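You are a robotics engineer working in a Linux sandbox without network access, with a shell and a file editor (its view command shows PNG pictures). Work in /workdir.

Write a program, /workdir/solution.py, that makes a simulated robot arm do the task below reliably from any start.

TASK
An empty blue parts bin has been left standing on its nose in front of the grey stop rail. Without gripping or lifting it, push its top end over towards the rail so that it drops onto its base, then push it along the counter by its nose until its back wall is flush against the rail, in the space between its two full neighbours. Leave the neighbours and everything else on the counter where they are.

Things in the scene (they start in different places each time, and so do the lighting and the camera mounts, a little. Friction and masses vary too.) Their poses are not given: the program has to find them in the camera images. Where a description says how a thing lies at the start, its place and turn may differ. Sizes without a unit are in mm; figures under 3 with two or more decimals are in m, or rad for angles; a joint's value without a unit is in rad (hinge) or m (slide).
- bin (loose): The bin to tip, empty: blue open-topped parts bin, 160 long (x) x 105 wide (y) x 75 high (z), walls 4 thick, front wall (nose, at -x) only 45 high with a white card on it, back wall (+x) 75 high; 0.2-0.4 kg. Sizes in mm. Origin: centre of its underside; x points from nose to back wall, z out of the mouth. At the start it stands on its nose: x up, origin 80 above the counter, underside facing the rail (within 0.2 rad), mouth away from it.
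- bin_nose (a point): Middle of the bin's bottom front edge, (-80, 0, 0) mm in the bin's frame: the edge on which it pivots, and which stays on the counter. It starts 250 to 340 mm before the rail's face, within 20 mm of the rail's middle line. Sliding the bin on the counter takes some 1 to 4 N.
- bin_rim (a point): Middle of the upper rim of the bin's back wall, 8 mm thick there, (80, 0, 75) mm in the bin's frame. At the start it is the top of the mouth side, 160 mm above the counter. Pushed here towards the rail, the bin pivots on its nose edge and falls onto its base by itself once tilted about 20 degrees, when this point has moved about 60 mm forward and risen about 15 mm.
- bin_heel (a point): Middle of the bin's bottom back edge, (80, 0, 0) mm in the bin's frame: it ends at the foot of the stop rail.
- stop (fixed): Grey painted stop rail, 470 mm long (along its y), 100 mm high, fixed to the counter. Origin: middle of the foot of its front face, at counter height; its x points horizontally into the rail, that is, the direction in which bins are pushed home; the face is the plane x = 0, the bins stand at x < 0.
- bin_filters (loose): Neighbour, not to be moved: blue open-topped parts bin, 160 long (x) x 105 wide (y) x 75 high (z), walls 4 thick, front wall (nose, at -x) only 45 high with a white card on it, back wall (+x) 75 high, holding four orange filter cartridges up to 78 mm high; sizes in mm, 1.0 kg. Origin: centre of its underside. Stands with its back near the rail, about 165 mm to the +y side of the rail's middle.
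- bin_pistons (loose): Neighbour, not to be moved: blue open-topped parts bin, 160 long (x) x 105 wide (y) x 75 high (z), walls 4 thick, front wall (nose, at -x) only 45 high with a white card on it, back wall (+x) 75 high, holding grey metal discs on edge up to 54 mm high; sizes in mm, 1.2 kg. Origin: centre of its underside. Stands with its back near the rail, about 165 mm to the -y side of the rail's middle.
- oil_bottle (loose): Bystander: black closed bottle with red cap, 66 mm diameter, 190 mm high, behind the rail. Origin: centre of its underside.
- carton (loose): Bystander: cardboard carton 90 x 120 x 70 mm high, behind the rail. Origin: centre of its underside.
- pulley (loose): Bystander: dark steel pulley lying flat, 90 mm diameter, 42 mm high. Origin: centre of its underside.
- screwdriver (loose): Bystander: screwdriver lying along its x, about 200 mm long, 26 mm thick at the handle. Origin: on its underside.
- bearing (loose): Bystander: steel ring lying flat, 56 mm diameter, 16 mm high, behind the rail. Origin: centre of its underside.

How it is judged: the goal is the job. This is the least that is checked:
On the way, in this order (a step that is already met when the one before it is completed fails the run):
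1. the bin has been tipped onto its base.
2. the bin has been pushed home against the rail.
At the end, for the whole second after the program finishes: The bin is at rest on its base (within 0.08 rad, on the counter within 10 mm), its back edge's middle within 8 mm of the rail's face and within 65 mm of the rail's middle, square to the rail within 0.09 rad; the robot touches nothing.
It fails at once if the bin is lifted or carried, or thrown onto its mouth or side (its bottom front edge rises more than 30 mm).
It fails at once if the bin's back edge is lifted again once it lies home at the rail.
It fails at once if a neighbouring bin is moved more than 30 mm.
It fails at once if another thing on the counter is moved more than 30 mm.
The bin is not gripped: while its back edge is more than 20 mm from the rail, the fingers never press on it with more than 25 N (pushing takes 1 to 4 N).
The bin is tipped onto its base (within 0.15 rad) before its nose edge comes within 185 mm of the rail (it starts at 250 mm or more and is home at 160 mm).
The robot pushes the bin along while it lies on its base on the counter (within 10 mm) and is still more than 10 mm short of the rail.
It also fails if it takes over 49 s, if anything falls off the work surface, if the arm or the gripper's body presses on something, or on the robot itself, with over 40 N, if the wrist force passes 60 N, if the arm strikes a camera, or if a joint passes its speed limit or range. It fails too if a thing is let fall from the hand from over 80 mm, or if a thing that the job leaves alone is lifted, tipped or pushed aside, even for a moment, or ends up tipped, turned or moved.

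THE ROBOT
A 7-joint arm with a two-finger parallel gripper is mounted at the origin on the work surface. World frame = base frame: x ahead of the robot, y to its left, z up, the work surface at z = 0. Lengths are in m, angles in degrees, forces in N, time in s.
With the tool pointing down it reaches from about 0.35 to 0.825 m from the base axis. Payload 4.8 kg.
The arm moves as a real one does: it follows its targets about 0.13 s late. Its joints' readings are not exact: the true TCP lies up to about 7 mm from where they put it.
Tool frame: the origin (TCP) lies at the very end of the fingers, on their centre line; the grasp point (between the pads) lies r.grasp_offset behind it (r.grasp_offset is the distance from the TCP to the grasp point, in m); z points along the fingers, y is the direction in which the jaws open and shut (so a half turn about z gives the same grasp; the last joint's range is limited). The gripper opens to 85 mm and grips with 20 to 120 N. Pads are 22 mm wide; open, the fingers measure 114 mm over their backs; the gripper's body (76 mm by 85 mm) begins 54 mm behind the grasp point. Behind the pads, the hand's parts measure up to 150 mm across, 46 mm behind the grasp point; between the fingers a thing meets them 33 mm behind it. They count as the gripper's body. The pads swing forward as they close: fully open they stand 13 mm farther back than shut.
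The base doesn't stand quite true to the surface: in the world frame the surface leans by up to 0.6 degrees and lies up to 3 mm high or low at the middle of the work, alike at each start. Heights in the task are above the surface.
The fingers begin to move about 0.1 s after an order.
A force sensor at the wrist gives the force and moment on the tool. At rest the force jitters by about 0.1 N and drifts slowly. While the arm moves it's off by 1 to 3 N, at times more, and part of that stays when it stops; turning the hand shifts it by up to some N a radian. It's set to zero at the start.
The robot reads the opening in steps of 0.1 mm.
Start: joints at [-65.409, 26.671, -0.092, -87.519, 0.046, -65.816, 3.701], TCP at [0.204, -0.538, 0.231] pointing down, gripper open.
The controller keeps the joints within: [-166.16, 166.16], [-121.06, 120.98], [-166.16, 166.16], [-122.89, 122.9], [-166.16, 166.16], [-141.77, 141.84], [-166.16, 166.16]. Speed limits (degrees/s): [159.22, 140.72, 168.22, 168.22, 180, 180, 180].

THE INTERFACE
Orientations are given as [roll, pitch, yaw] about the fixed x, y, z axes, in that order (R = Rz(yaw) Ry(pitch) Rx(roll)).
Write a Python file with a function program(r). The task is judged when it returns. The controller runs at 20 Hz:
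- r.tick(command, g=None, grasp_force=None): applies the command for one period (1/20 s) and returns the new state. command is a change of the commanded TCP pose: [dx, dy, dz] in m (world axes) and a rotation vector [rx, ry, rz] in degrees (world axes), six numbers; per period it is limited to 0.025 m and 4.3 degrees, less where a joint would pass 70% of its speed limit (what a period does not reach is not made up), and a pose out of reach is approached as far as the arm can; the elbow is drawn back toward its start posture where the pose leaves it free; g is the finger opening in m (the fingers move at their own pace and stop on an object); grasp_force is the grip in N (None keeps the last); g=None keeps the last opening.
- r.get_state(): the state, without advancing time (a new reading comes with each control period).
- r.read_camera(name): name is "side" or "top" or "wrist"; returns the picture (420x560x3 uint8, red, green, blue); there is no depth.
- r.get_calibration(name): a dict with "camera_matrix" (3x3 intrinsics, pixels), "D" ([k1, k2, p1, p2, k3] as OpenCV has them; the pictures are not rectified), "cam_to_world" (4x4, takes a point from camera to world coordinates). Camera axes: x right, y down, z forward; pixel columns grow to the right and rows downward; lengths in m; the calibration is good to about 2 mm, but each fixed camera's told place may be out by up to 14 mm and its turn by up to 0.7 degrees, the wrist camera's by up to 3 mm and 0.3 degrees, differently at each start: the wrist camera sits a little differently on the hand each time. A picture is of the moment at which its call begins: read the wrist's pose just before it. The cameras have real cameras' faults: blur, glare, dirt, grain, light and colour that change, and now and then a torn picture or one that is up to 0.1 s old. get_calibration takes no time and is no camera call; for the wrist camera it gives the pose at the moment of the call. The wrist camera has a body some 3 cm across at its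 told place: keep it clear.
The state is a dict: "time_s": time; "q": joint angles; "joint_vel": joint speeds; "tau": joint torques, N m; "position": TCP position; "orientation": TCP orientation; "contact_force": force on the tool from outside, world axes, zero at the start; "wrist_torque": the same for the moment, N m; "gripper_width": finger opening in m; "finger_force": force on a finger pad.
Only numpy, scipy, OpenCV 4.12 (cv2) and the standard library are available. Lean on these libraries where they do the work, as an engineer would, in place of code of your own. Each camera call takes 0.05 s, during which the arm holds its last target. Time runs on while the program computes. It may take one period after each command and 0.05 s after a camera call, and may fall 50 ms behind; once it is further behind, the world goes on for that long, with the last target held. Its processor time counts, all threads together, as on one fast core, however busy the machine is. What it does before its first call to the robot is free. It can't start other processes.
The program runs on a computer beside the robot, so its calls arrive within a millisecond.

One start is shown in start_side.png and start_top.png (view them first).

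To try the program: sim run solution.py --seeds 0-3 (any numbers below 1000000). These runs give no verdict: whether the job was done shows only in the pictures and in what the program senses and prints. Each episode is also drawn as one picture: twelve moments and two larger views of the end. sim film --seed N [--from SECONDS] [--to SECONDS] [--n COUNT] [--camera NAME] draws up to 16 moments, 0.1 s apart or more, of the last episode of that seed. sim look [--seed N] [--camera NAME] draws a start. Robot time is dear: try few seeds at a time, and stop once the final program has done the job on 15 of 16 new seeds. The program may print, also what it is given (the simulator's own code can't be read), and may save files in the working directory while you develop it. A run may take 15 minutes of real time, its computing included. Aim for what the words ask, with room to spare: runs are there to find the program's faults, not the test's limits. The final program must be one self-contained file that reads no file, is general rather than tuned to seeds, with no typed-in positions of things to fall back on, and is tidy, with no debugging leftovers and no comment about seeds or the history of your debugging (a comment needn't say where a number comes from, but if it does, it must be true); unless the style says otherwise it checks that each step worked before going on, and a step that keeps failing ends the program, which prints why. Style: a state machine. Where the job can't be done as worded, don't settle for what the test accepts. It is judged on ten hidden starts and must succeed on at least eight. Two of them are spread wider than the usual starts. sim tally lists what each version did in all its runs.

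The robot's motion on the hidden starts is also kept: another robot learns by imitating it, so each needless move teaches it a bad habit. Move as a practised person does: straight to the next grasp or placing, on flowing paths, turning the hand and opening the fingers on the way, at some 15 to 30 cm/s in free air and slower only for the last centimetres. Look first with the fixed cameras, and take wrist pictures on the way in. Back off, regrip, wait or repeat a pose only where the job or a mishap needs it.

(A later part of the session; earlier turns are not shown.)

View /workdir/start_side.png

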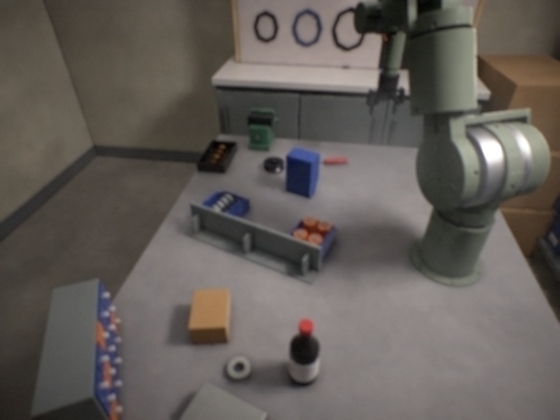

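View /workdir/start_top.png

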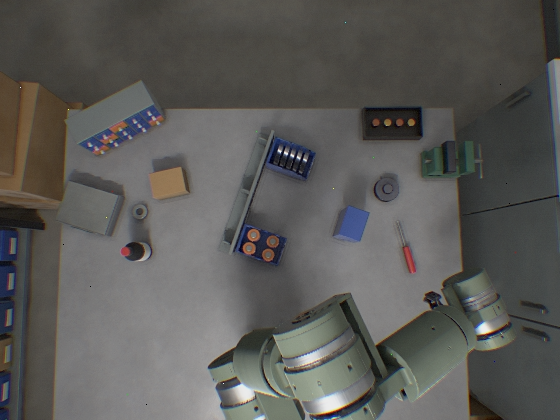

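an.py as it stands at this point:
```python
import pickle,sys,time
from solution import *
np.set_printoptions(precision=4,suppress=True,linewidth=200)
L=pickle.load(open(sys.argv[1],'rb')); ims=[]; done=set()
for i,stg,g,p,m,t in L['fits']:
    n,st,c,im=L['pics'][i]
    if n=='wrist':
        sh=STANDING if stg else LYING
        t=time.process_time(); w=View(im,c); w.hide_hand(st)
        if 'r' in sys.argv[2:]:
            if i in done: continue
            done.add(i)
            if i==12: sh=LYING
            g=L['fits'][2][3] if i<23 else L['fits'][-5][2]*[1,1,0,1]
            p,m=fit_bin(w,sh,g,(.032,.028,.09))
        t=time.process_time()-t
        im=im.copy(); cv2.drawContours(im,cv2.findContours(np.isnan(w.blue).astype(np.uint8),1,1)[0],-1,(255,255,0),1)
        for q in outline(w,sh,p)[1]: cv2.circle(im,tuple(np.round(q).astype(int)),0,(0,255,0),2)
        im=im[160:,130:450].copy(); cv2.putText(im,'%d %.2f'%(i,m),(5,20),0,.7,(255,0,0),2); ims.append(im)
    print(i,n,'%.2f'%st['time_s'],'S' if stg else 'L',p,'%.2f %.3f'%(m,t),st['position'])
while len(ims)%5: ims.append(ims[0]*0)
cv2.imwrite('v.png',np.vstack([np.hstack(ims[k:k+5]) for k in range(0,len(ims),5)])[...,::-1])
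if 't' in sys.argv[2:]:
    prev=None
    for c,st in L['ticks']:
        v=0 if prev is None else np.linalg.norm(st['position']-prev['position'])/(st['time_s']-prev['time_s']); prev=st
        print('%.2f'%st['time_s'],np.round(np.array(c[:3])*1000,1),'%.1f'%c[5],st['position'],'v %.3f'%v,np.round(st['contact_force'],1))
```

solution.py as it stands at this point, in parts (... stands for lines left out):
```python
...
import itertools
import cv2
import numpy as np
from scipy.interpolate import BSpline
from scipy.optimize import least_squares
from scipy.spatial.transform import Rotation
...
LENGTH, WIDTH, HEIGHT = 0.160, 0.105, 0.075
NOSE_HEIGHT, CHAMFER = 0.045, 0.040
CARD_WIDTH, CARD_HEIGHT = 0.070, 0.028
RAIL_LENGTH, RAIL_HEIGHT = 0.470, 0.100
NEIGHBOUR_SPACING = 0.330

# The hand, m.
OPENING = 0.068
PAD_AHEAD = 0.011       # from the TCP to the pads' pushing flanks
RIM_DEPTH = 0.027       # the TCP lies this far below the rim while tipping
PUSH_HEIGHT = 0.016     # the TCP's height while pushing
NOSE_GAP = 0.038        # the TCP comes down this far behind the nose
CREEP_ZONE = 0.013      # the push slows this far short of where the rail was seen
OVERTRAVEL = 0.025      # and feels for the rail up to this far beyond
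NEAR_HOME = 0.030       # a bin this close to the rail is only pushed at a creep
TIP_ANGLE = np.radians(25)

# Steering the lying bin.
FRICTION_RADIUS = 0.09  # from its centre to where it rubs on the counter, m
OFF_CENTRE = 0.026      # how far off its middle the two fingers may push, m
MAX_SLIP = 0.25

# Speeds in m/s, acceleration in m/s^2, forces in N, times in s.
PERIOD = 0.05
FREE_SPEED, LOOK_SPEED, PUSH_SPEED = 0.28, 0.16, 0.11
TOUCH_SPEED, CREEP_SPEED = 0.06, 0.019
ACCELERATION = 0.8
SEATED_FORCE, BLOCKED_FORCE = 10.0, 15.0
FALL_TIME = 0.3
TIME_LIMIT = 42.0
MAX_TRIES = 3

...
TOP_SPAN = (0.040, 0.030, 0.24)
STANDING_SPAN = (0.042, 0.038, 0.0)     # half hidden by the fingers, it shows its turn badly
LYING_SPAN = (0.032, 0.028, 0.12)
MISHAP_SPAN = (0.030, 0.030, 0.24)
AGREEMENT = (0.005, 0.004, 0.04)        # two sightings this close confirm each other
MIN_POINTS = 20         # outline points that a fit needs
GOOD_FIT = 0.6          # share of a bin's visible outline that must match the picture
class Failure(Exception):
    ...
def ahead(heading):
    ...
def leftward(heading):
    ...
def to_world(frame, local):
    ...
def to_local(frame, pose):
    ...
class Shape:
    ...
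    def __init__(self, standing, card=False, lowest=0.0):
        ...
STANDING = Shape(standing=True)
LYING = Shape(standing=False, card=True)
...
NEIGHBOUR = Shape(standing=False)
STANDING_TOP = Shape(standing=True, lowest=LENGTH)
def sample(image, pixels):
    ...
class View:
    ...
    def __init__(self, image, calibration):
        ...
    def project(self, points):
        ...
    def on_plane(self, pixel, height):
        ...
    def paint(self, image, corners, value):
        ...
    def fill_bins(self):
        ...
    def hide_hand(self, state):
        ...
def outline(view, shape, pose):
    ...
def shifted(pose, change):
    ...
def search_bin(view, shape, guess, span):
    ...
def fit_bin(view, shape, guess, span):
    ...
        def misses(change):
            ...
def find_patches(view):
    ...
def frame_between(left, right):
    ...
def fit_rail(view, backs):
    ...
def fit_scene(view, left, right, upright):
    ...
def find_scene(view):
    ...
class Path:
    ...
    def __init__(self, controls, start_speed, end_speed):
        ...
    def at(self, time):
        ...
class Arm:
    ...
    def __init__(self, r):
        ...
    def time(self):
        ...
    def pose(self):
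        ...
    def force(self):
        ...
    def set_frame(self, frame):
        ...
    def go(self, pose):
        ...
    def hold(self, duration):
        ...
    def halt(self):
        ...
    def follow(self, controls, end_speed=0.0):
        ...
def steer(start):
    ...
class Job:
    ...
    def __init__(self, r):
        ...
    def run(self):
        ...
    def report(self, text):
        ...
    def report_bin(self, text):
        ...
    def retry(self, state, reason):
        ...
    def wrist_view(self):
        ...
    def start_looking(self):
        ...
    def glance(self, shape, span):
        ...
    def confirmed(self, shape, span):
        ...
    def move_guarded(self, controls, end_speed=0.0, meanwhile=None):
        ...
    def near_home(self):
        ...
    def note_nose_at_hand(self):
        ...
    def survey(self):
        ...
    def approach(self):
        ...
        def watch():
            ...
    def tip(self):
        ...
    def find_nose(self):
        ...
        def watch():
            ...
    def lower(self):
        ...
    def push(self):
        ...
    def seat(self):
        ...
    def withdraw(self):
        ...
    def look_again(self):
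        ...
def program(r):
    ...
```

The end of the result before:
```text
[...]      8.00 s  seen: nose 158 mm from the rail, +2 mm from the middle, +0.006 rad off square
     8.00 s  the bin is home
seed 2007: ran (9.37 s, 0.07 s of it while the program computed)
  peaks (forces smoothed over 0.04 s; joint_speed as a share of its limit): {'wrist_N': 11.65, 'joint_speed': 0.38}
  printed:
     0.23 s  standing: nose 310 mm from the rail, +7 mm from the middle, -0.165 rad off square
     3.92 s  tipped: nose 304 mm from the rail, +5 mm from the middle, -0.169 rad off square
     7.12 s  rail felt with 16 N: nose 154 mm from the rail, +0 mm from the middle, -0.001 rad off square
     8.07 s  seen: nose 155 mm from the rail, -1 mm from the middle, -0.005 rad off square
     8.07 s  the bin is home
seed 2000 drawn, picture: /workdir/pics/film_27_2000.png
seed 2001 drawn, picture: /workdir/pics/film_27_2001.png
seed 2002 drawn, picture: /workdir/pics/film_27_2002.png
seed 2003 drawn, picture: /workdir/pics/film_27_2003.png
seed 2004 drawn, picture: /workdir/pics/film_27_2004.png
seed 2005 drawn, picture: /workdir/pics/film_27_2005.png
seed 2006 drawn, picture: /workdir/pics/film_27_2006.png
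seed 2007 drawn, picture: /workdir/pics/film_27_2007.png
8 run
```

```bash
cd /workdir; sim run solution.py --seeds 2008-2015 | grep -v drawn; sim film --seed 2005 --from 3.3 --to 4.4 --n 12 --camera side; python3 - <<'E'
import cv2,glob,numpy as np
ims=[]
for s in range(2000,2016):
    im=cv2.imread(glob.glob('pics/film_*_%d.png'%s)[0])[675+190:,:600].copy(); cv2.putText(im,str(s),(5,25),0,.8,(0,0,255),2); ims.append(cv2.resize(im,None,fx=.8,fy=.8))
cv2.imwrite('v.png',np.vstack([np.hstack(ims[k:k+4]) for k in range(0,16,4)]))
E
ls -t pics | head -1
```

View /workdir/v.png

```text
seed 2008: ran (9.02 s, 0.07 s of it while the program computed)
  peaks (forces smoothed over 0.04 s; joint_speed as a share of its limit): {'wrist_N': 21.77, 'joint_speed': 0.39}
  printed:
     0.23 s  standing: nose 314 mm from the rail, +14 mm from the middle, +0.167 rad off square
     3.67 s  tipped: nose 303 mm from the rail, +14 mm from the middle, +0.169 rad off square
     6.78 s  rail felt with 19 N: nose 155 mm from the rail, +13 mm from the middle, +0.001 rad off square
     7.72 s  seen: nose 155 mm from the rail, +14 mm from the middle, +0.001 rad off square
     7.72 s  the bin is home
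seed 2009: ran (8.93 s, 0.08 s of it while the program computed)
  peaks (forces smoothed over 0.04 s; joint_speed as a share of its limit): {'wrist_N': 17.89, 'joint_speed': 0.44}
  printed:
     0.23 s  standing: nose 309 mm from the rail, -9 mm from the middle, -0.083 rad off square
     3.73 s  tipped: nose 298 mm from the rail, -10 mm from the middle, -0.079 rad off square
     6.68 s  rail felt with 21 N: nose 157 mm from the rail, -1 mm from the middle, +0.000 rad off square
     7.63 s  seen: nose 157 mm from the rail, -2 mm from the middle, -0.000 rad off square
     7.63 s  the bin is home
seed 2010: ran (8.82 s, 0.07 s of it while the program computed)
  peaks (forces smoothed over 0.04 s; joint_speed as a share of its limit): {'wrist_N': 21.09, 'joint_speed': 0.33}
  printed:
     0.23 s  standing: nose 263 mm from the rail, +2 mm from the middle, +0.148 rad off square
     4.03 s  tipped: nose 254 mm from the rail, +2 mm from the middle, +0.153 rad off square
     6.58 s  rail felt with 21 N: nose 157 mm from the rail, +9 mm from the middle, -0.003 rad off square
     7.53 s  seen: nose 159 mm from the rail, +10 mm from the middle, +0.005 rad off square
     7.53 s  the bin is home
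seed 2011: ran (9.43 s, 0.08 s of it while the program computed)
  peaks (forces smoothed over 0.04 s; joint_speed as a share of its limit): {'wrist_N': 9.87, 'joint_speed': 0.28}
  printed:
     0.23 s  standing: nose 280 mm from the rail, +1 mm from the middle, +0.156 rad off square
     4.43 s  tipped: nose 272 mm from the rail, +1 mm from the middle, +0.162 rad off square
     7.18 s  rail felt with 10 N: nose 155 mm from the rail, +5 mm from the middle, -0.001 rad off square
     8.13 s  seen: nose 158 mm from the rail, +7 mm from the middle, -0.001 rad off square
     8.13 s  the bin is home
seed 2012: ran (8.73 s, 0.08 s of it while the program computed)
  peaks (forces smoothed over 0.04 s; joint_speed as a share of its limit): {'wrist_N': 13.41, 'joint_speed': 0.37}
  printed:
     0.23 s  standing: nose 266 mm from the rail, +17 mm from the middle, -0.023 rad off square
     4.08 s  tipped: nose 255 mm from the rail, +15 mm from the middle, -0.014 rad off square
     6.48 s  rail felt with 16 N: nose 159 mm from the rail, -0 mm from the middle, -0.001 rad off square
     7.43 s  seen: nose 159 mm from the rail, +2 mm from the middle, -0.000 rad off square
     7.43 s  the bin is home
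seed 2013: ran (10.01 s, 0.06 s of it while the program computed)
  peaks (forces smoothed over 0.04 s; joint_speed as a share of its limit): {'wrist_N': 41.49, 'joint_speed': 0.14}
  printed:
     0.21 s  standing: nose 261 mm from the rail, +5 mm from the middle, +0.151 rad off square
     4.96 s  tipped: nose 254 mm from the rail, +6 mm from the middle, +0.170 rad off square
     7.76 s  rail felt with 36 N: nose 153 mm from the rail, +17 mm from the middle, -0.002 rad off square
     8.71 s  seen: nose 158 mm from the rail, +17 mm from the middle, +0.004 rad off square
     8.71 s  the bin is home
seed 2014: ran (9.54 s, 0.09 s of it while the program computed)
  peaks (forces smoothed over 0.04 s; joint_speed as a share of its limit): {'wrist_N': 12.45, 'joint_speed': 0.27}
  printed:
     0.24 s  standing: nose 268 mm from the rail, +21 mm from the middle, +0.102 rad off square
     4.69 s  tipped: nose 259 mm from the rail, +21 mm from the middle, +0.114 rad off square
     7.29 s  rail felt with 11 N: nose 156 mm from the rail, +18 mm from the middle, -0.001 rad off square
     8.24 s  seen: nose 158 mm from the rail, +21 mm from the middle, +0.003 rad off square
     8.24 s  the bin is home
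seed 2015: ran (9.77 s, 0.12 s of it while the program computed)
  peaks (forces smoothed over 0.04 s; joint_speed as a share of its limit): {'wrist_N': 34.26, 'joint_speed': 0.23}
  printed:
     0.28 s  standing: nose 324 mm from the rail, -13 mm from the middle, +0.145 rad off square
     4.42 s  tipped: nose 317 mm from the rail, -14 mm from the middle, +0.149 rad off square
     7.53 s  rail felt with 33 N: nose 159 mm from the rail, -0 mm from the middle, -0.002 rad off square
     8.47 s  seen: nose 159 mm from the rail, +0 mm from the middle, +0.003 rad off square
     8.47 s  the bin is home
8 run
picture: /workdir/pics/part_1_2005.png
part_1_2005.png
```

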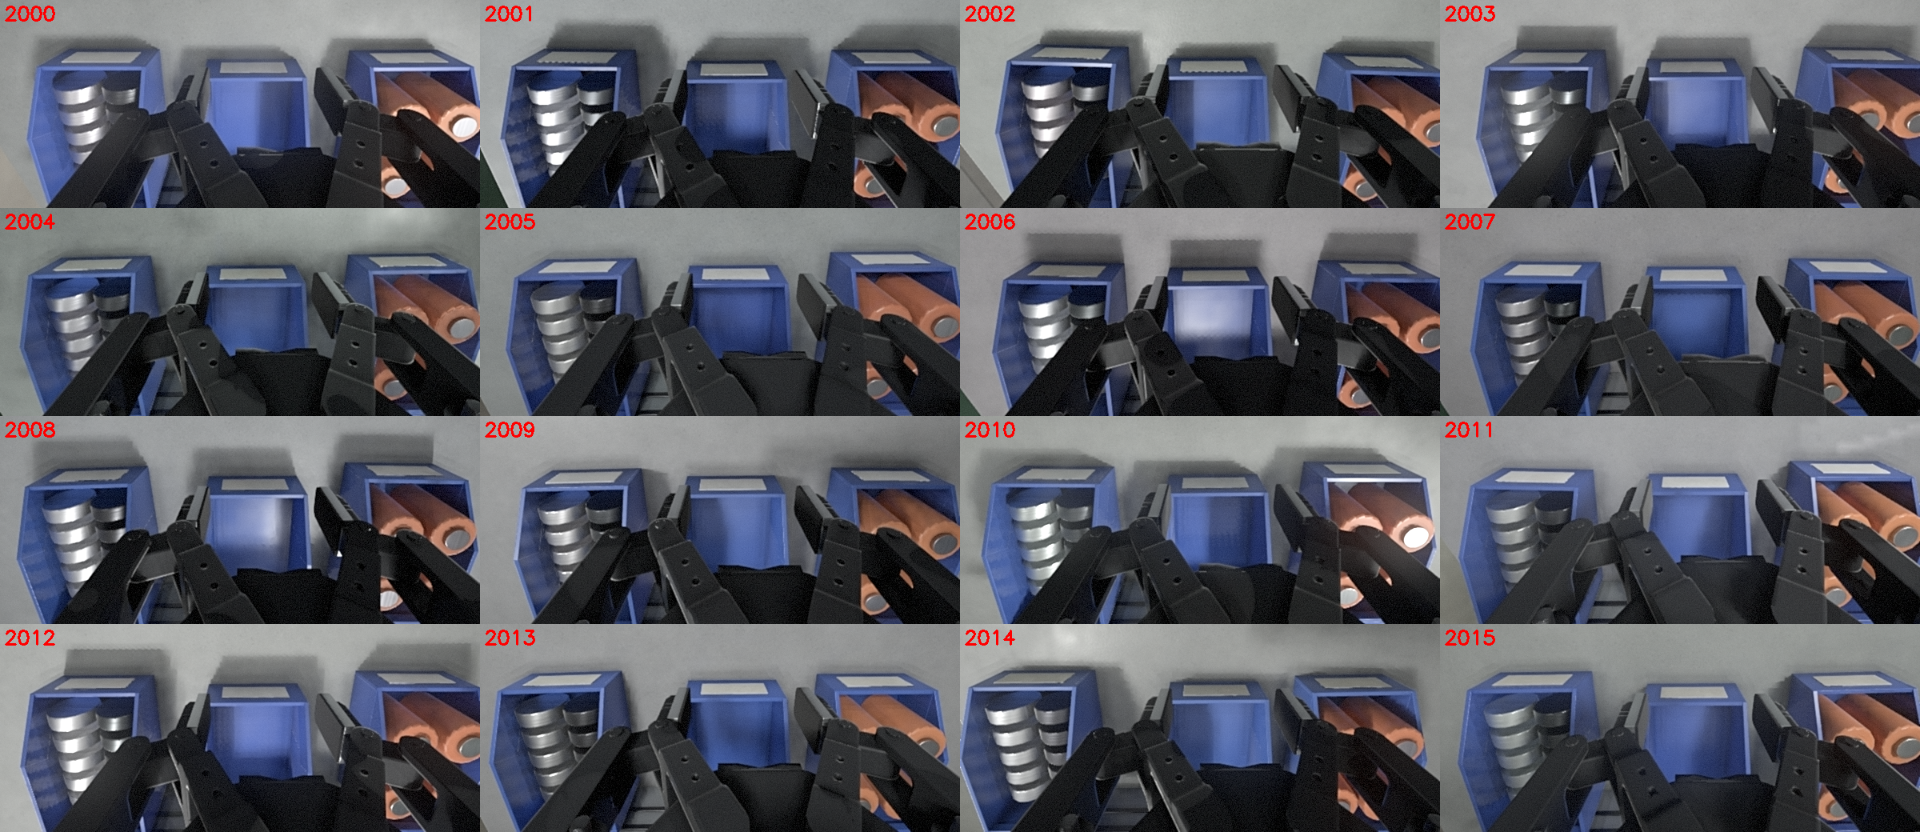

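```bash
cd /workdir; cat solution.py shim.py > dev.py; f=$(sim run dev.py --seeds 2013 | grep -o 'd/r_.*pkl'); python3 an.py $f t | tail -62 | head -52
```

View /workdir/pics/part_1_2005.png

```text
5.47 [-0.3  3.6 -0.7] 0.0 [ 0.5793 -0.3158  0.0189] v 0.145 [ 0.3 -0.4  0.1]
5.52 [-0.3  3.2 -0.2] 0.0 [ 0.578  -0.3117  0.0152] v 0.114 [0.  0.4 0.1]
5.57 [-0.3  3.  -0. ] -0.1 [ 0.5768 -0.3083  0.0132] v 0.082 [-0.   0.1  0.7]
5.62 [-0.4  3.2 -0. ] -0.2 [ 0.5758 -0.3054  0.0122] v 0.065 [ 0.1  0.2 -0.1]
5.67 [-0.6  3.7 -0. ] -0.3 [ 0.5753 -0.3028  0.012 ] v 0.053 [ 0.6 -0.3 -0.4]
5.72 [-0.7  4.3 -0. ] -0.5 [ 0.5754 -0.2998  0.0127] v 0.062 [ 0.2 -0.1 -0.5]
5.77 [-0.8  4.9 -0. ] -0.6 [ 0.5757 -0.2964  0.0138] v 0.072 [ 0.1 -0.7  0.1]
5.82 [-0.8  5.3  0. ] -0.7 [ 0.5758 -0.2928  0.015 ] v 0.076 [ 0.1 -0.8 -0. ]
5.87 [-0.8  5.3  0. ] -0.7 [ 0.5756 -0.2887  0.0162] v 0.085 [-0.1 -1.2 -0.6]
5.92 [-0.7  5.3  0. ] -0.7 [ 0.575  -0.284   0.0171] v 0.097 [-0.1 -1.6 -0.2]
5.97 [-0.6  5.3  0. ] -0.7 [ 0.5743 -0.2787  0.0177] v 0.106 [-0.2 -0.9 -0.2]
6.02 [-0.6  5.3  0. ] -0.7 [ 0.5736 -0.2732  0.0179] v 0.112 [ 0.1 -0.8 -0.8]
6.07 [-0.5  5.4  0. ] -0.7 [ 0.5729 -0.2676  0.018 ] v 0.113 [-0.2 -0.4 -0.3]
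6.12 [-0.5  5.4  0. ] -0.7 [ 0.5723 -0.2621  0.0179] v 0.111 [-0.1 -1.1  1.5]
6.17 [-0.4  5.4 -0. ] -0.7 [ 0.5717 -0.2567  0.0178] v 0.108 [-0.5 -1.6  0.9]
6.22 [-0.3  5.4  0. ] -0.7 [ 0.5712 -0.2513  0.0177] v 0.108 [-0.6 -1.4  1. ]
6.27 [-0.3  5.3  0. ] -0.7 [ 0.5708 -0.2459  0.0177] v 0.108 [ 0.1 -0.7  0.8]
6.32 [-0.2  5.1  0. ] -0.6 [ 0.5703 -0.2406  0.0176] v 0.107 [ 0.1 -1.3  0.2]
6.37 [-0.1  4.5 -0. ] -0.6 [ 0.57   -0.2352  0.0176] v 0.107 [-0.  -1.2  1.2]
6.42 [-0.1  3.7  0. ] -0.5 [ 0.5697 -0.2301  0.0175] v 0.103 [-0.4 -1.3  1.4]
6.47 [-0.  2.  0.] -0.2 [ 0.5695 -0.2252  0.0176] v 0.096 [-0.5 -0.9  0.9]
6.52 [0.1 0.9 0. ] -0.0 [ 0.5693 -0.2211  0.0176] v 0.084 [-0.3 -0.5  0.8]
6.57 [0.1 0.9 0. ] -0.0 [ 0.5694 -0.218   0.0176] v 0.061 [-0.4 -1.4  1.1]
6.62 [0.1 0.9 0. ] -0.0 [ 0.5695 -0.2161  0.0175] v 0.037 [-0.1 -0.9  1. ]
6.67 [0.1 0.9 0. ] -0.0 [ 0.5696 -0.2151  0.0174] v 0.021 [ 0.  -0.7  0.9]
6.72 [0.1 0.9 0. ] -0.0 [ 0.5696 -0.2147  0.0172] v 0.010 [ 0.  -1.   0.9]
6.77 [0.1 0.9 0. ] -0.0 [ 0.5696 -0.2143  0.0171] v 0.008 [ 0.1 -1.2  1.2]
6.82 [0.1 0.9 0. ] -0.0 [ 0.5694 -0.2137  0.0168] v 0.013 [ 0.2 -1.3  1.2]
6.87 [0.1 0.9 0. ] -0.0 [ 0.5693 -0.213   0.0166] v 0.015 [ 0.3 -1.4  1.1]
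6.92 [0.1 0.9 0. ] -0.0 [ 0.5691 -0.2121  0.0163] v 0.019 [-0.1 -1.1  1.2]
6.97 [0.1 0.9 0. ] -0.0 [ 0.569  -0.2111  0.0161] v 0.021 [-0.1 -1.   1.1]
7.02 [0.1 0.9 0. ] -0.0 [ 0.569  -0.21    0.0161] v 0.021 [-0.  -0.9  0.9]
7.07 [0.1 0.9 0. ] -0.0 [ 0.5691 -0.209   0.0162] v 0.022 [-0.1 -0.5 -0.6]
7.12 [0.1 0.9 0. ] -0.0 [ 0.5693 -0.2079  0.0163] v 0.021 [-0.4 -0.6 -0.4]
7.17 [0.1 0.9 0. ] -0.0 [ 0.5694 -0.207   0.0165] v 0.020 [-0.2 -0.5 -0.4]
7.22 [0.1 0.9 0. ] -0.0 [ 0.5696 -0.206   0.0167] v 0.020 [-0.3 -0.8 -0.4]
7.27 [0.1 0.9 0. ] -0.0 [ 0.5698 -0.2051  0.0169] v 0.019 [-0.1 -0.5 -0.4]
7.32 [0.1 0.9 0. ] -0.0 [ 0.5699 -0.2041  0.0169] v 0.019 [ 0.  -0.6 -0.5]
7.37 [0.1 0.9 0. ] -0.0 [ 0.57   -0.2032  0.017 ] v 0.018 [-0.1 -0.6 -0.7]
7.42 [0.1 0.9 0. ] -0.0 [ 0.57   -0.2023  0.017 ] v 0.018 [-0.3 -0.7  0.3]
7.47 [0.1 0.9 0. ] -0.0 [ 0.5701 -0.2014  0.0169] v 0.018 [-0.2 -1.1  1.4]
7.52 [0.1 0.9 0. ] -0.0 [ 0.5701 -0.2005  0.0169] v 0.018 [-0.1 -1.   1.4]
7.57 [0.1 0.9 0. ] -0.0 [ 0.5702 -0.1996  0.0169] v 0.018 [-0.  -1.3  1.2]
7.62 [0.1 0.9 0. ] -0.0 [ 0.5702 -0.1987  0.0169] v 0.019 [-0.3 -1.2  1.2]
7.67 [0.1 0.9 0. ] -0.0 [ 0.5704 -0.1975  0.0168] v 0.022 [-0.3 -1.   1.2]
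7.72 [0.1 0.9 0. ] -0.0 [ 0.5707 -0.1971  0.0169] v 0.011 [ -6.1 -31.6  -1.8]
7.77 [-0.3 -4.   0.9] -0.1 [ 0.5706 -0.197   0.0169] v 0.002 [ -4.9 -39.   -5.6]
7.82 [-0.1 -1.  -0. ] 0.0 [ 0.5706 -0.1971  0.017 ] v 0.002 [ -3.7 -33.5  -7.3]
7.87 [-0.3 -3.   0.2] 0.0 [ 0.5707 -0.1971  0.017 ] v 0.001 [ -4.2 -33.2  -7.9]
7.92 [-0.4 -4.7  1.5] 0.0 [ 0.5706 -0.1973  0.017 ] v 0.004 [ -0.8 -12.7  -3.7]
7.97 [-0.4 -4.8  3.6] 0.0 [ 0.5704 -0.1978  0.0169] v 0.012 [0.1 0.3 0.2]
8.02 [-0.4 -4.3  6. ] 0.0 [ 0.5695 -0.199   0.0169] v 0.030 [1.2 0.5 0.1]
```

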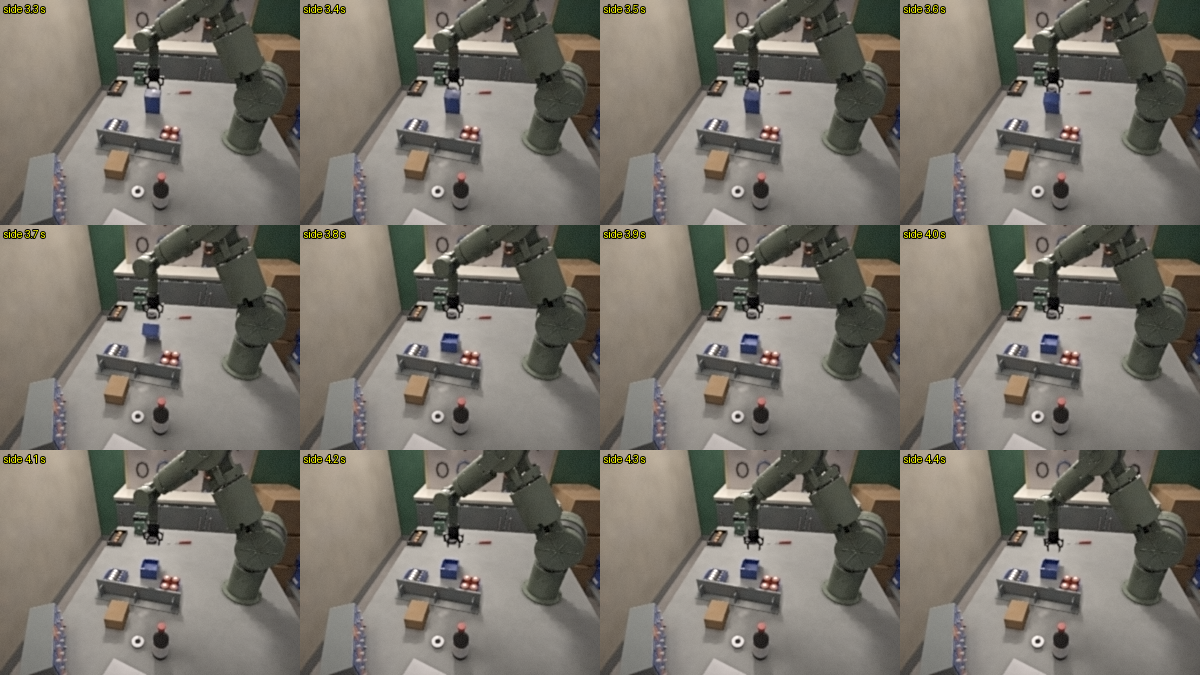

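```bash
cd /workdir; sed -i 's/CREEP_SPEED = 0.06, 0.019/CREEP_SPEED = 0.06, 0.012/; s/CREEP_ZONE = 0.013/CREEP_ZONE = 0.011/' solution.py; sim run solution.py --seeds 2013,2015 | grep -v drawn
```

```text
seed 2013: ran (10.41 s, 0.06 s of it while the program computed)
  peaks (forces smoothed over 0.04 s; joint_speed as a share of its limit): {'wrist_N': 13.53, 'joint_speed': 0.14}
  printed:
     0.21 s  standing: nose 261 mm from the rail, +5 mm from the middle, +0.151 rad off square
     4.96 s  tipped: nose 254 mm from the rail, +6 mm from the middle, +0.170 rad off square
     8.16 s  rail felt with 12 N: nose 153 mm from the rail, +17 mm from the middle, -0.000 rad off square
     9.11 s  seen: nose 158 mm from the rail, +17 mm from the middle, +0.003 rad off square
     9.11 s  the bin is home
seed 2015: ran (10.12 s, 0.12 s of it while the program computed)
  peaks (forces smoothed over 0.04 s; joint_speed as a share of its limit): {'wrist_N': 16.27, 'joint_speed': 0.23}
  printed:
     0.28 s  standing: nose 324 mm from the rail, -13 mm from the middle, +0.145 rad off square
     4.42 s  tipped: nose 317 mm from the rail, -14 mm from the middle, +0.149 rad off square
     7.88 s  rail felt with 14 N: nose 159 mm from the rail, -0 mm from the middle, -0.001 rad off square
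     8.82 s  seen: nose 159 mm from the rail, -0 mm from the middle, +0.000 rad off square
     8.82 s  the bin is home
2 run
```

```bash
cd /workdir; sim run solution.py --seeds 3000-3015 | grep -v -e drawn -e standing: ; python3 - <<'E'
import cv2,glob,numpy as np
ims=[];top=[]
for s in range(3000,3016):
    f=cv2.imread(glob.glob('pics/film_*_%d.png'%s)[0])
    im=f[675+190:,:600].copy(); cv2.putText(im,str(s),(5,25),0,.8,(0,0,255),2); ims.append(cv2.resize(im,None,fx=.8,fy=.8))
    a=f[60:210,60:220].astype(int); b=f[450+60:450+210,960:1120].astype(int); top.append(cv2.resize(np.hstack([a,b]).astype(np.uint8),None,fx=1.5,fy=1.5))
cv2.imwrite('v.png',np.vstack([np.hstack(ims[k:k+4]) for k in range(0,16,4)]))
cv2.imwrite('v2.png',np.vstack([np.hstack(top[k:k+4]) for k in range(0,16,4)]))
E
sim tally; python3 -m pyflakes solution.py 2>&1 | head
```

View /workdir/v.png

View /workdir/v2.png

```text
seed 3000: ran (10.2 s, 0.1 s of it while the program computed)
  peaks (forces smoothed over 0.04 s; joint_speed as a share of its limit): {'wrist_N': 12.73, 'joint_speed': 0.3}
  printed:
     4.40 s  tipped: nose 307 mm from the rail, -9 mm from the middle, +0.148 rad off square
     7.95 s  rail felt with 12 N: nose 157 mm from the rail, +0 mm from the middle, -0.001 rad off square
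     8.90 s  seen: nose 160 mm from the rail, +0 mm from the middle, +0.004 rad off square
     8.90 s  the bin is home
seed 3001: ran (9.8 s, 0.1 s of it while the program computed)
  peaks (forces smoothed over 0.04 s; joint_speed as a share of its limit): {'wrist_N': 9.98, 'joint_speed': 0.36}
  printed:
     3.90 s  tipped: nose 323 mm from the rail, +7 mm from the middle, -0.071 rad off square
     7.55 s  rail felt with 12 N: nose 156 mm from the rail, -0 mm from the middle, -0.001 rad off square
     8.50 s  seen: nose 156 mm from the rail, +0 mm from the middle, -0.007 rad off square
     8.50 s  the bin is home
seed 3002: ran (10.42 s, 0.07 s of it while the program computed)
  peaks (forces smoothed over 0.04 s; joint_speed as a share of its limit): {'wrist_N': 13.58, 'joint_speed': 0.3}
  printed:
     4.42 s  tipped: nose 314 mm from the rail, +13 mm from the middle, +0.087 rad off square
     8.17 s  rail felt with 12 N: nose 155 mm from the rail, -0 mm from the middle, +0.001 rad off square
     9.12 s  seen: nose 156 mm from the rail, +3 mm from the middle, +0.008 rad off square
     9.12 s  the bin is home
seed 3003: ran (10.15 s, 0.1 s of it while the program computed)
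  peaks (forces smoothed over 0.04 s; joint_speed as a share of its limit): {'wrist_N': 14.65, 'joint_speed': 0.27}
  printed:
     4.60 s  tipped: nose 319 mm from the rail, +7 mm from the middle, +0.024 rad off square
     7.90 s  rail felt with 12 N: nose 161 mm from the rail, -0 mm from the middle, +0.000 rad off square
     8.85 s  seen: nose 160 mm from the rail, +0 mm from the middle, +0.003 rad off square
     8.85 s  the bin is home
seed 3004: ran (10.51 s, 0.06 s of it while the program computed)
  peaks (forces smoothed over 0.04 s; joint_speed as a share of its limit): {'wrist_N': 14.52, 'joint_speed': 0.32}
  printed:
     4.56 s  tipped: nose 307 mm from the rail, -11 mm from the middle, -0.136 rad off square
     8.26 s  rail felt with 13 N: nose 155 mm from the rail, -1 mm from the middle, -0.002 rad off square
     9.21 s  seen: nose 156 mm from the rail, -8 mm from the middle, -0.007 rad off square
     9.21 s  the bin is home
seed 3005: ran (9.47 s, 0.07 s of it while the program computed)
  peaks (forces smoothed over 0.04 s; joint_speed as a share of its limit): {'wrist_N': 10.3, 'joint_speed': 0.32}
  printed:
     4.17 s  tipped: nose 255 mm from the rail, +14 mm from the middle, -0.014 rad off square
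     7.22 s  rail felt with 13 N: nose 155 mm from the rail, -0 mm from the middle, -0.000 rad off square
     8.18 s  seen: nose 156 mm from the rail, +0 mm from the middle, +0.005 rad off square
     8.18 s  the bin is home
seed 3006: ran (10.52 s, 0.07 s of it while the program computed)
  peaks (forces smoothed over 0.04 s; joint_speed as a share of its limit): {'wrist_N': 14.49, 'joint_speed': 0.3}
  printed:
     4.33 s  tipped: nose 319 mm from the rail, -3 mm from the middle, +0.115 rad off square
     8.28 s  rail felt with 13 N: nose 153 mm from the rail, -0 mm from the middle, +0.001 rad off square
     9.22 s  seen: nose 154 mm from the rail, +0 mm from the middle, +0.001 rad off square
     9.22 s  the bin is home
seed 3007: ran (10.43 s, 0.08 s of it while the program computed)
  peaks (forces smoothed over 0.04 s; joint_speed as a share of its limit): {'wrist_N': 12.21, 'joint_speed': 0.34}
  printed:
     4.53 s  tipped: nose 292 mm from the rail, +7 mm from the middle, -0.191 rad off square
     8.18 s  rail felt with 10 N: nose 154 mm from the rail, +0 mm from the middle, -0.002 rad off square
     9.13 s  seen: nose 155 mm from the rail, -5 mm from the middle, +0.004 rad off square
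     9.13 s  the bin is home
seed 3008: ran (10.36 s, 0.06 s of it while the program computed)
  peaks (forces smoothed over 0.04 s; joint_speed as a share of its limit): {'wrist_N': 14.71, 'joint_speed': 0.33}
  printed:
     4.06 s  tipped: nose 322 mm from the rail, +16 mm from the middle, -0.039 rad off square
     8.11 s  rail felt with 12 N: nose 152 mm from the rail, +0 mm from the middle, -0.002 rad off square
     9.06 s  seen: nose 153 mm from the rail, +0 mm from the middle, +0.001 rad off square
     9.06 s  the bin is home
seed 3009: ran (9.7 s, 0.1 s of it while the program computed)
  peaks (forces smoothed over 0.04 s; joint_speed as a share of its limit): {'wrist_N': 21.98, 'joint_speed': 0.41}
  printed:
     3.90 s  tipped: nose 304 mm from the rail, +12 mm from the middle, -0.005 rad off square
     7.45 s  rail felt with 16 N: nose 156 mm from the rail, +0 mm from the middle, -0.002 rad off square
     8.40 s  seen: nose 156 mm from the rail, +0 mm from the middle, -0.002 rad off square
     8.40 s  the bin is home
seed 3010: ran (9.92 s, 0.07 s of it while the program computed)
  peaks (forces smoothed over 0.04 s; joint_speed as a share of its limit): {'wrist_N': 12.94, 'joint_speed': 0.3}
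  printed:
     4.42 s  tipped: nose 286 mm from the rail, -16 mm from the middle, +0.154 rad off square
     7.67 s  rail felt with 11 N: nose 158 mm from the rail, -0 mm from the middle, -0.000 rad off square
     8.62 s  seen: nose 159 mm from the rail, +0 mm from the middle, -0.007 rad off square
     8.62 s  the bin is home
seed 3011: ran (9.82 s, 0.07 s of it while the program computed)
  peaks (forces smoothed over 0.04 s; joint_speed as a share of its limit): {'wrist_N': 13.26, 'joint_speed': 0.28}
  printed:
     4.08 s  tipped: nose 287 mm from the rail, -18 mm from the middle, +0.192 rad off square
     7.58 s  rail felt with 11 N: nose 154 mm from the rail, -1 mm from the middle, +0.001 rad off square
     8.53 s  seen: nose 158 mm from the rail, -0 mm from the middle, +0.008 rad off square
     8.53 s  the bin is home
seed 3012: ran (9.57 s, 0.07 s of it while the program computed)
  peaks (forces smoothed over 0.04 s; joint_speed as a share of its limit): {'wrist_N': 16.37, 'joint_speed': 0.35}
  printed:
     4.33 s  tipped: nose 263 mm from the rail, +2 mm from the middle, -0.070 rad off square
     7.33 s  rail felt with 16 N: nose 159 mm from the rail, -0 mm from the middle, -0.000 rad off square
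     8.28 s  seen: nose 160 mm from the rail, -4 mm from the middle, +0.007 rad off square
     8.28 s  the bin is home
seed 3013: ran (9.72 s, 0.12 s of it while the program computed)
  peaks (forces smoothed over 0.04 s; joint_speed as a share of its limit): {'wrist_N': 12.86, 'joint_speed': 0.36}
  printed:
     4.53 s  tipped: nose 263 mm from the rail, -8 mm from the middle, -0.119 rad off square
     7.47 s  rail felt with 10 N: nose 159 mm from the rail, -6 mm from the middle, -0.002 rad off square
     8.43 s  seen: nose 160 mm from the rail, -11 mm from the middle, +0.001 rad off square
     8.43 s  the bin is home
seed 3014: ran (10.53 s, 0.08 s of it while the program computed)
  peaks (forces smoothed over 0.04 s; joint_speed as a share of its limit): {'wrist_N': 15.41, 'joint_speed': 0.23}
  printed:
     4.68 s  tipped: nose 311 mm from the rail, +18 mm from the middle, +0.142 rad off square
     8.28 s  rail felt with 13 N: nose 156 mm from the rail, +8 mm from the middle, +0.000 rad off square
     9.23 s  seen: nose 156 mm from the rail, +9 mm from the middle, +0.012 rad off square
     9.23 s  the bin is home
seed 3015: ran (9.28 s, 0.08 s of it while the program computed)
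  peaks (forces smoothed over 0.04 s; joint_speed as a share of its limit): {'wrist_N': 11.25, 'joint_speed': 0.35}
  printed:
     4.03 s  tipped: nose 276 mm from the rail, +10 mm from the middle, +0.040 rad off square
     7.03 s  rail felt with 10 N: nose 157 mm from the rail, -0 mm from the middle, -0.000 rad off square
     7.98 s  seen: nose 158 mm from the rail, +1 mm from the middle, +0.003 rad off square
     7.98 s  the bin is home
16 run
version 1, probe.py: 2 runs, on seeds 0-1; peak wrist force 0 N, highest fall 0 mm, largest shift of a thing to be left alone 0 mm
version 2, probe.py: 3 runs, on seeds 2-4; peak wrist force 1 N, highest fall 0 mm, largest shift of a thing to be left alone 0 mm
version 3, dev.py: 1 runs, on seeds 2; peak wrist force 27 N, highest fall 22 mm, largest shift of a thing to be left alone 0 mm
version 4, dev.py: 4 runs, on seeds 2-5; peak wrist force 15 N, highest fall 26 mm, largest shift of a thing to be left alone 0 mm
version 5, dev.py: 8 runs, on seeds 100,107,115,118-119,123,127,139; peak wrist force 25 N, highest fall 27 mm, largest shift of a thing to be left alone 0 mm
version 6, fault.py: 1 runs, on seeds 3; peak wrist force 13 N, highest fall 25 mm, largest shift of a thing to be left alone 0 mm
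version 7, solution.py: 16 runs, on seeds 2000-2015; peak wrist force 42 N, highest fall 27 mm, largest shift of a thing to be left alone 0 mm
version 8, dev.py: 1 runs, on seeds 2013; peak wrist force 36 N, highest fall 21 mm, largest shift of a thing to be left alone 0 mm
version 9, solution.py as it stands: 18 runs, on seeds 2013,2015,3000-3015; peak wrist force 22 N, highest fall 28 mm, largest shift of a thing to be left alone 0 mm
```

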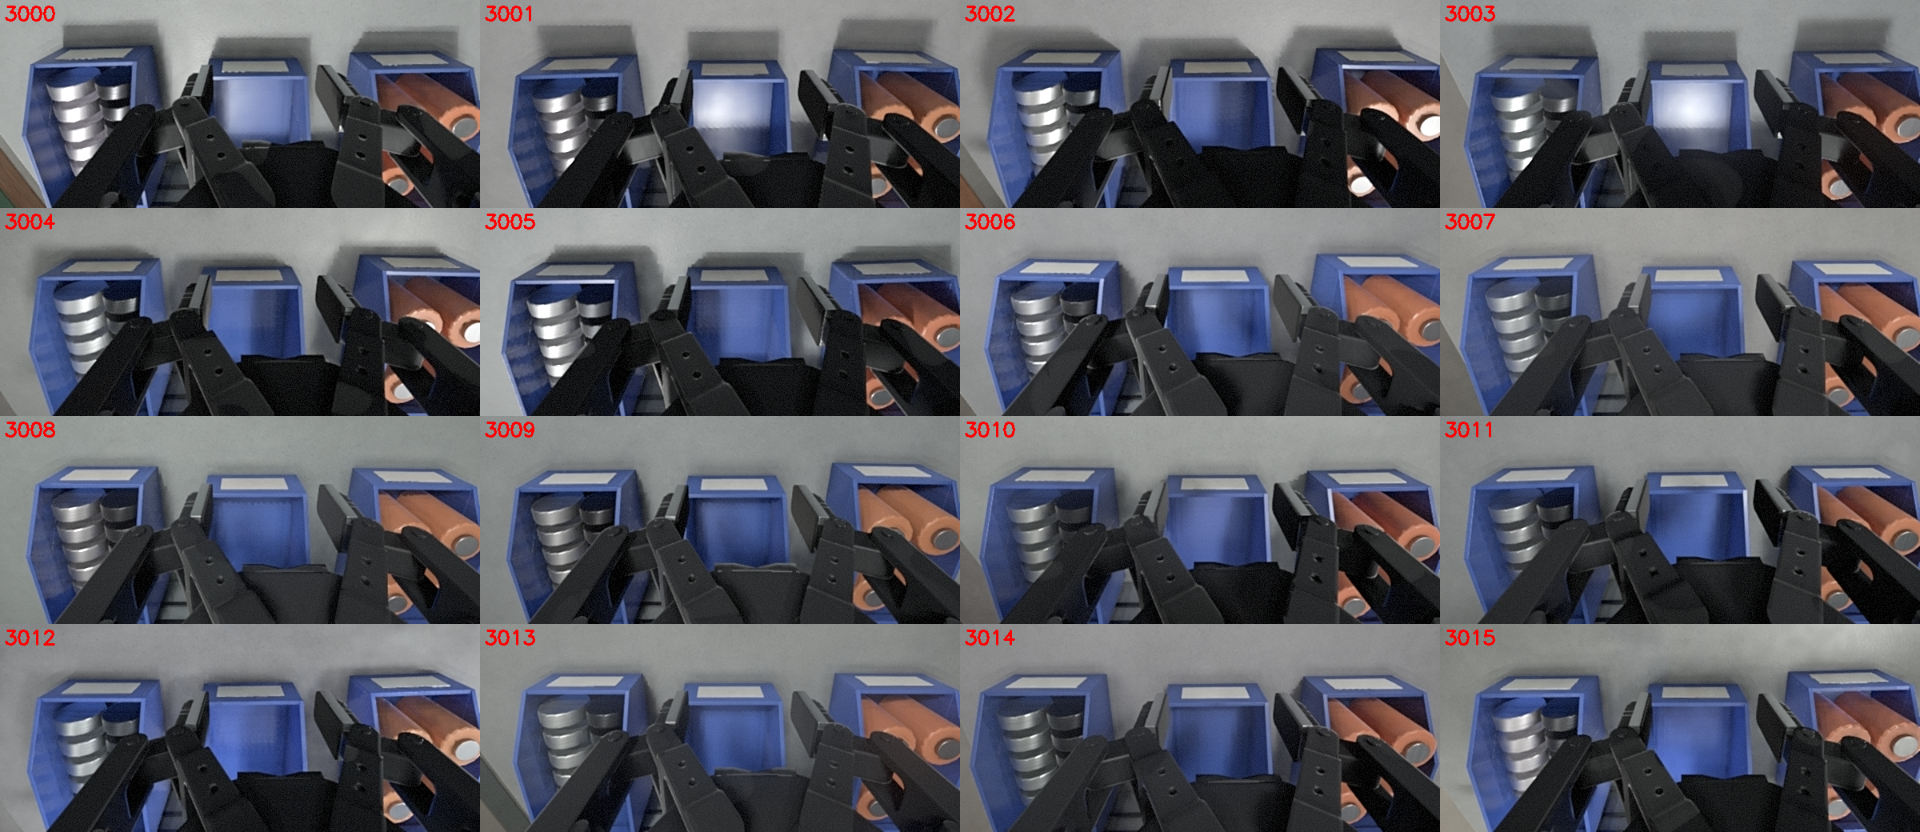

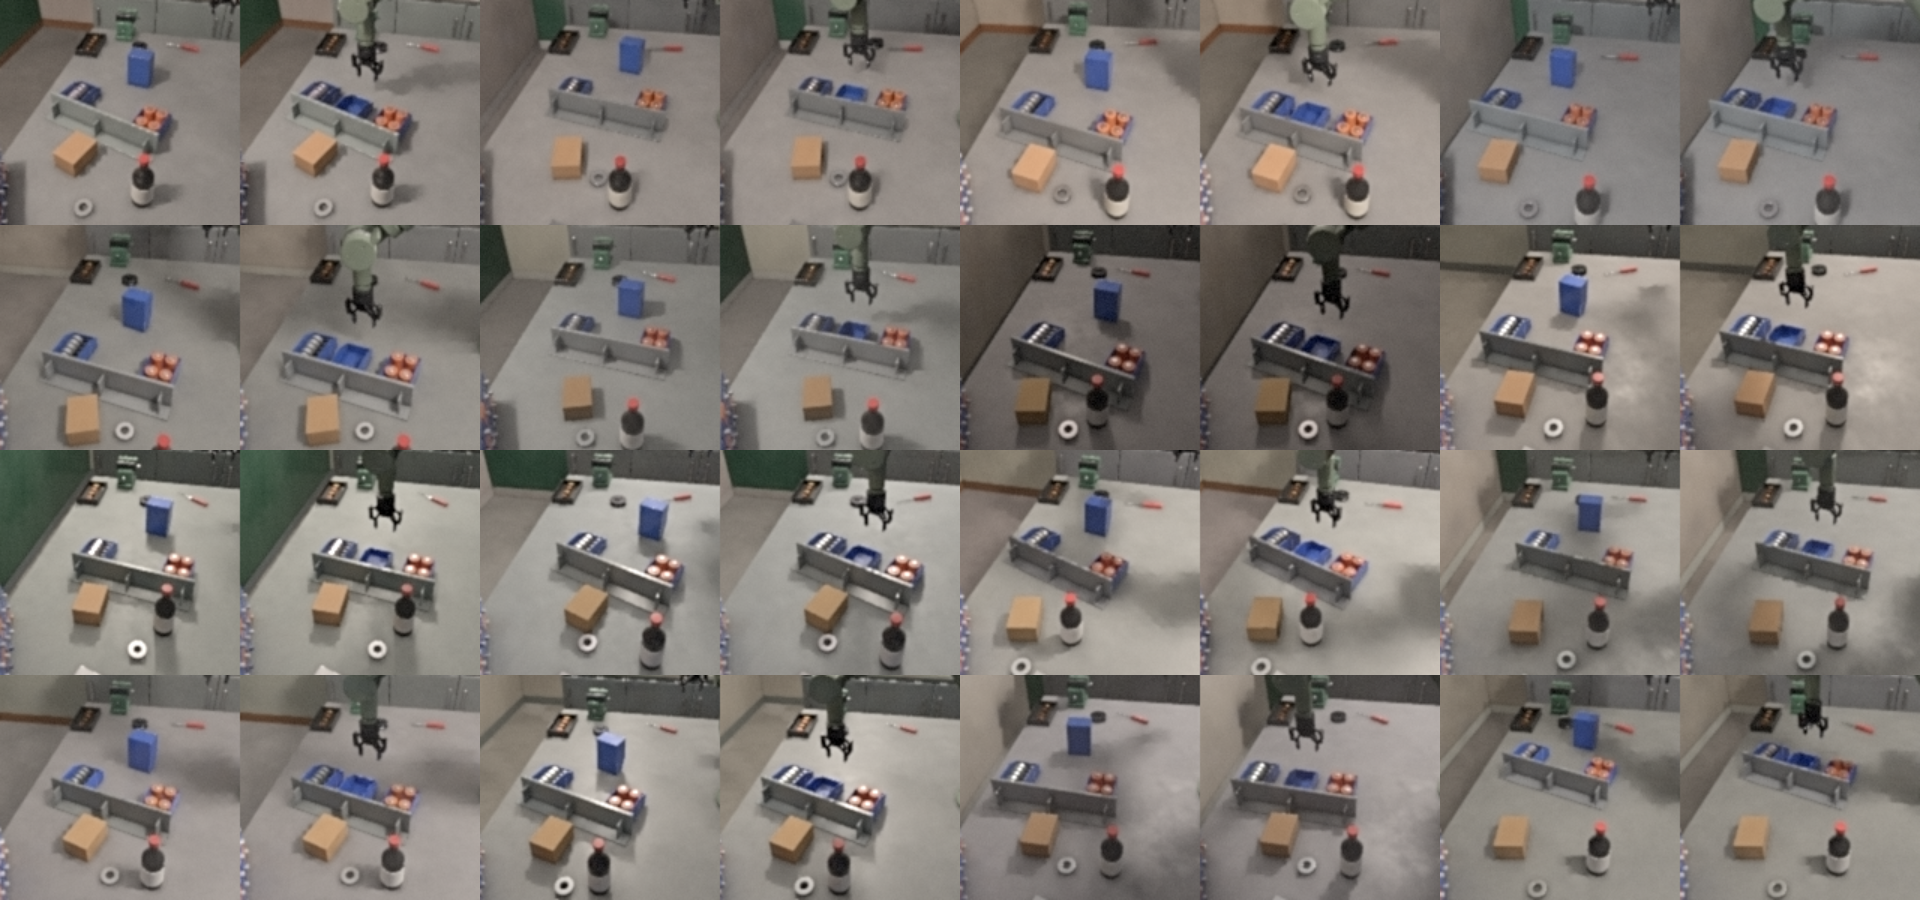

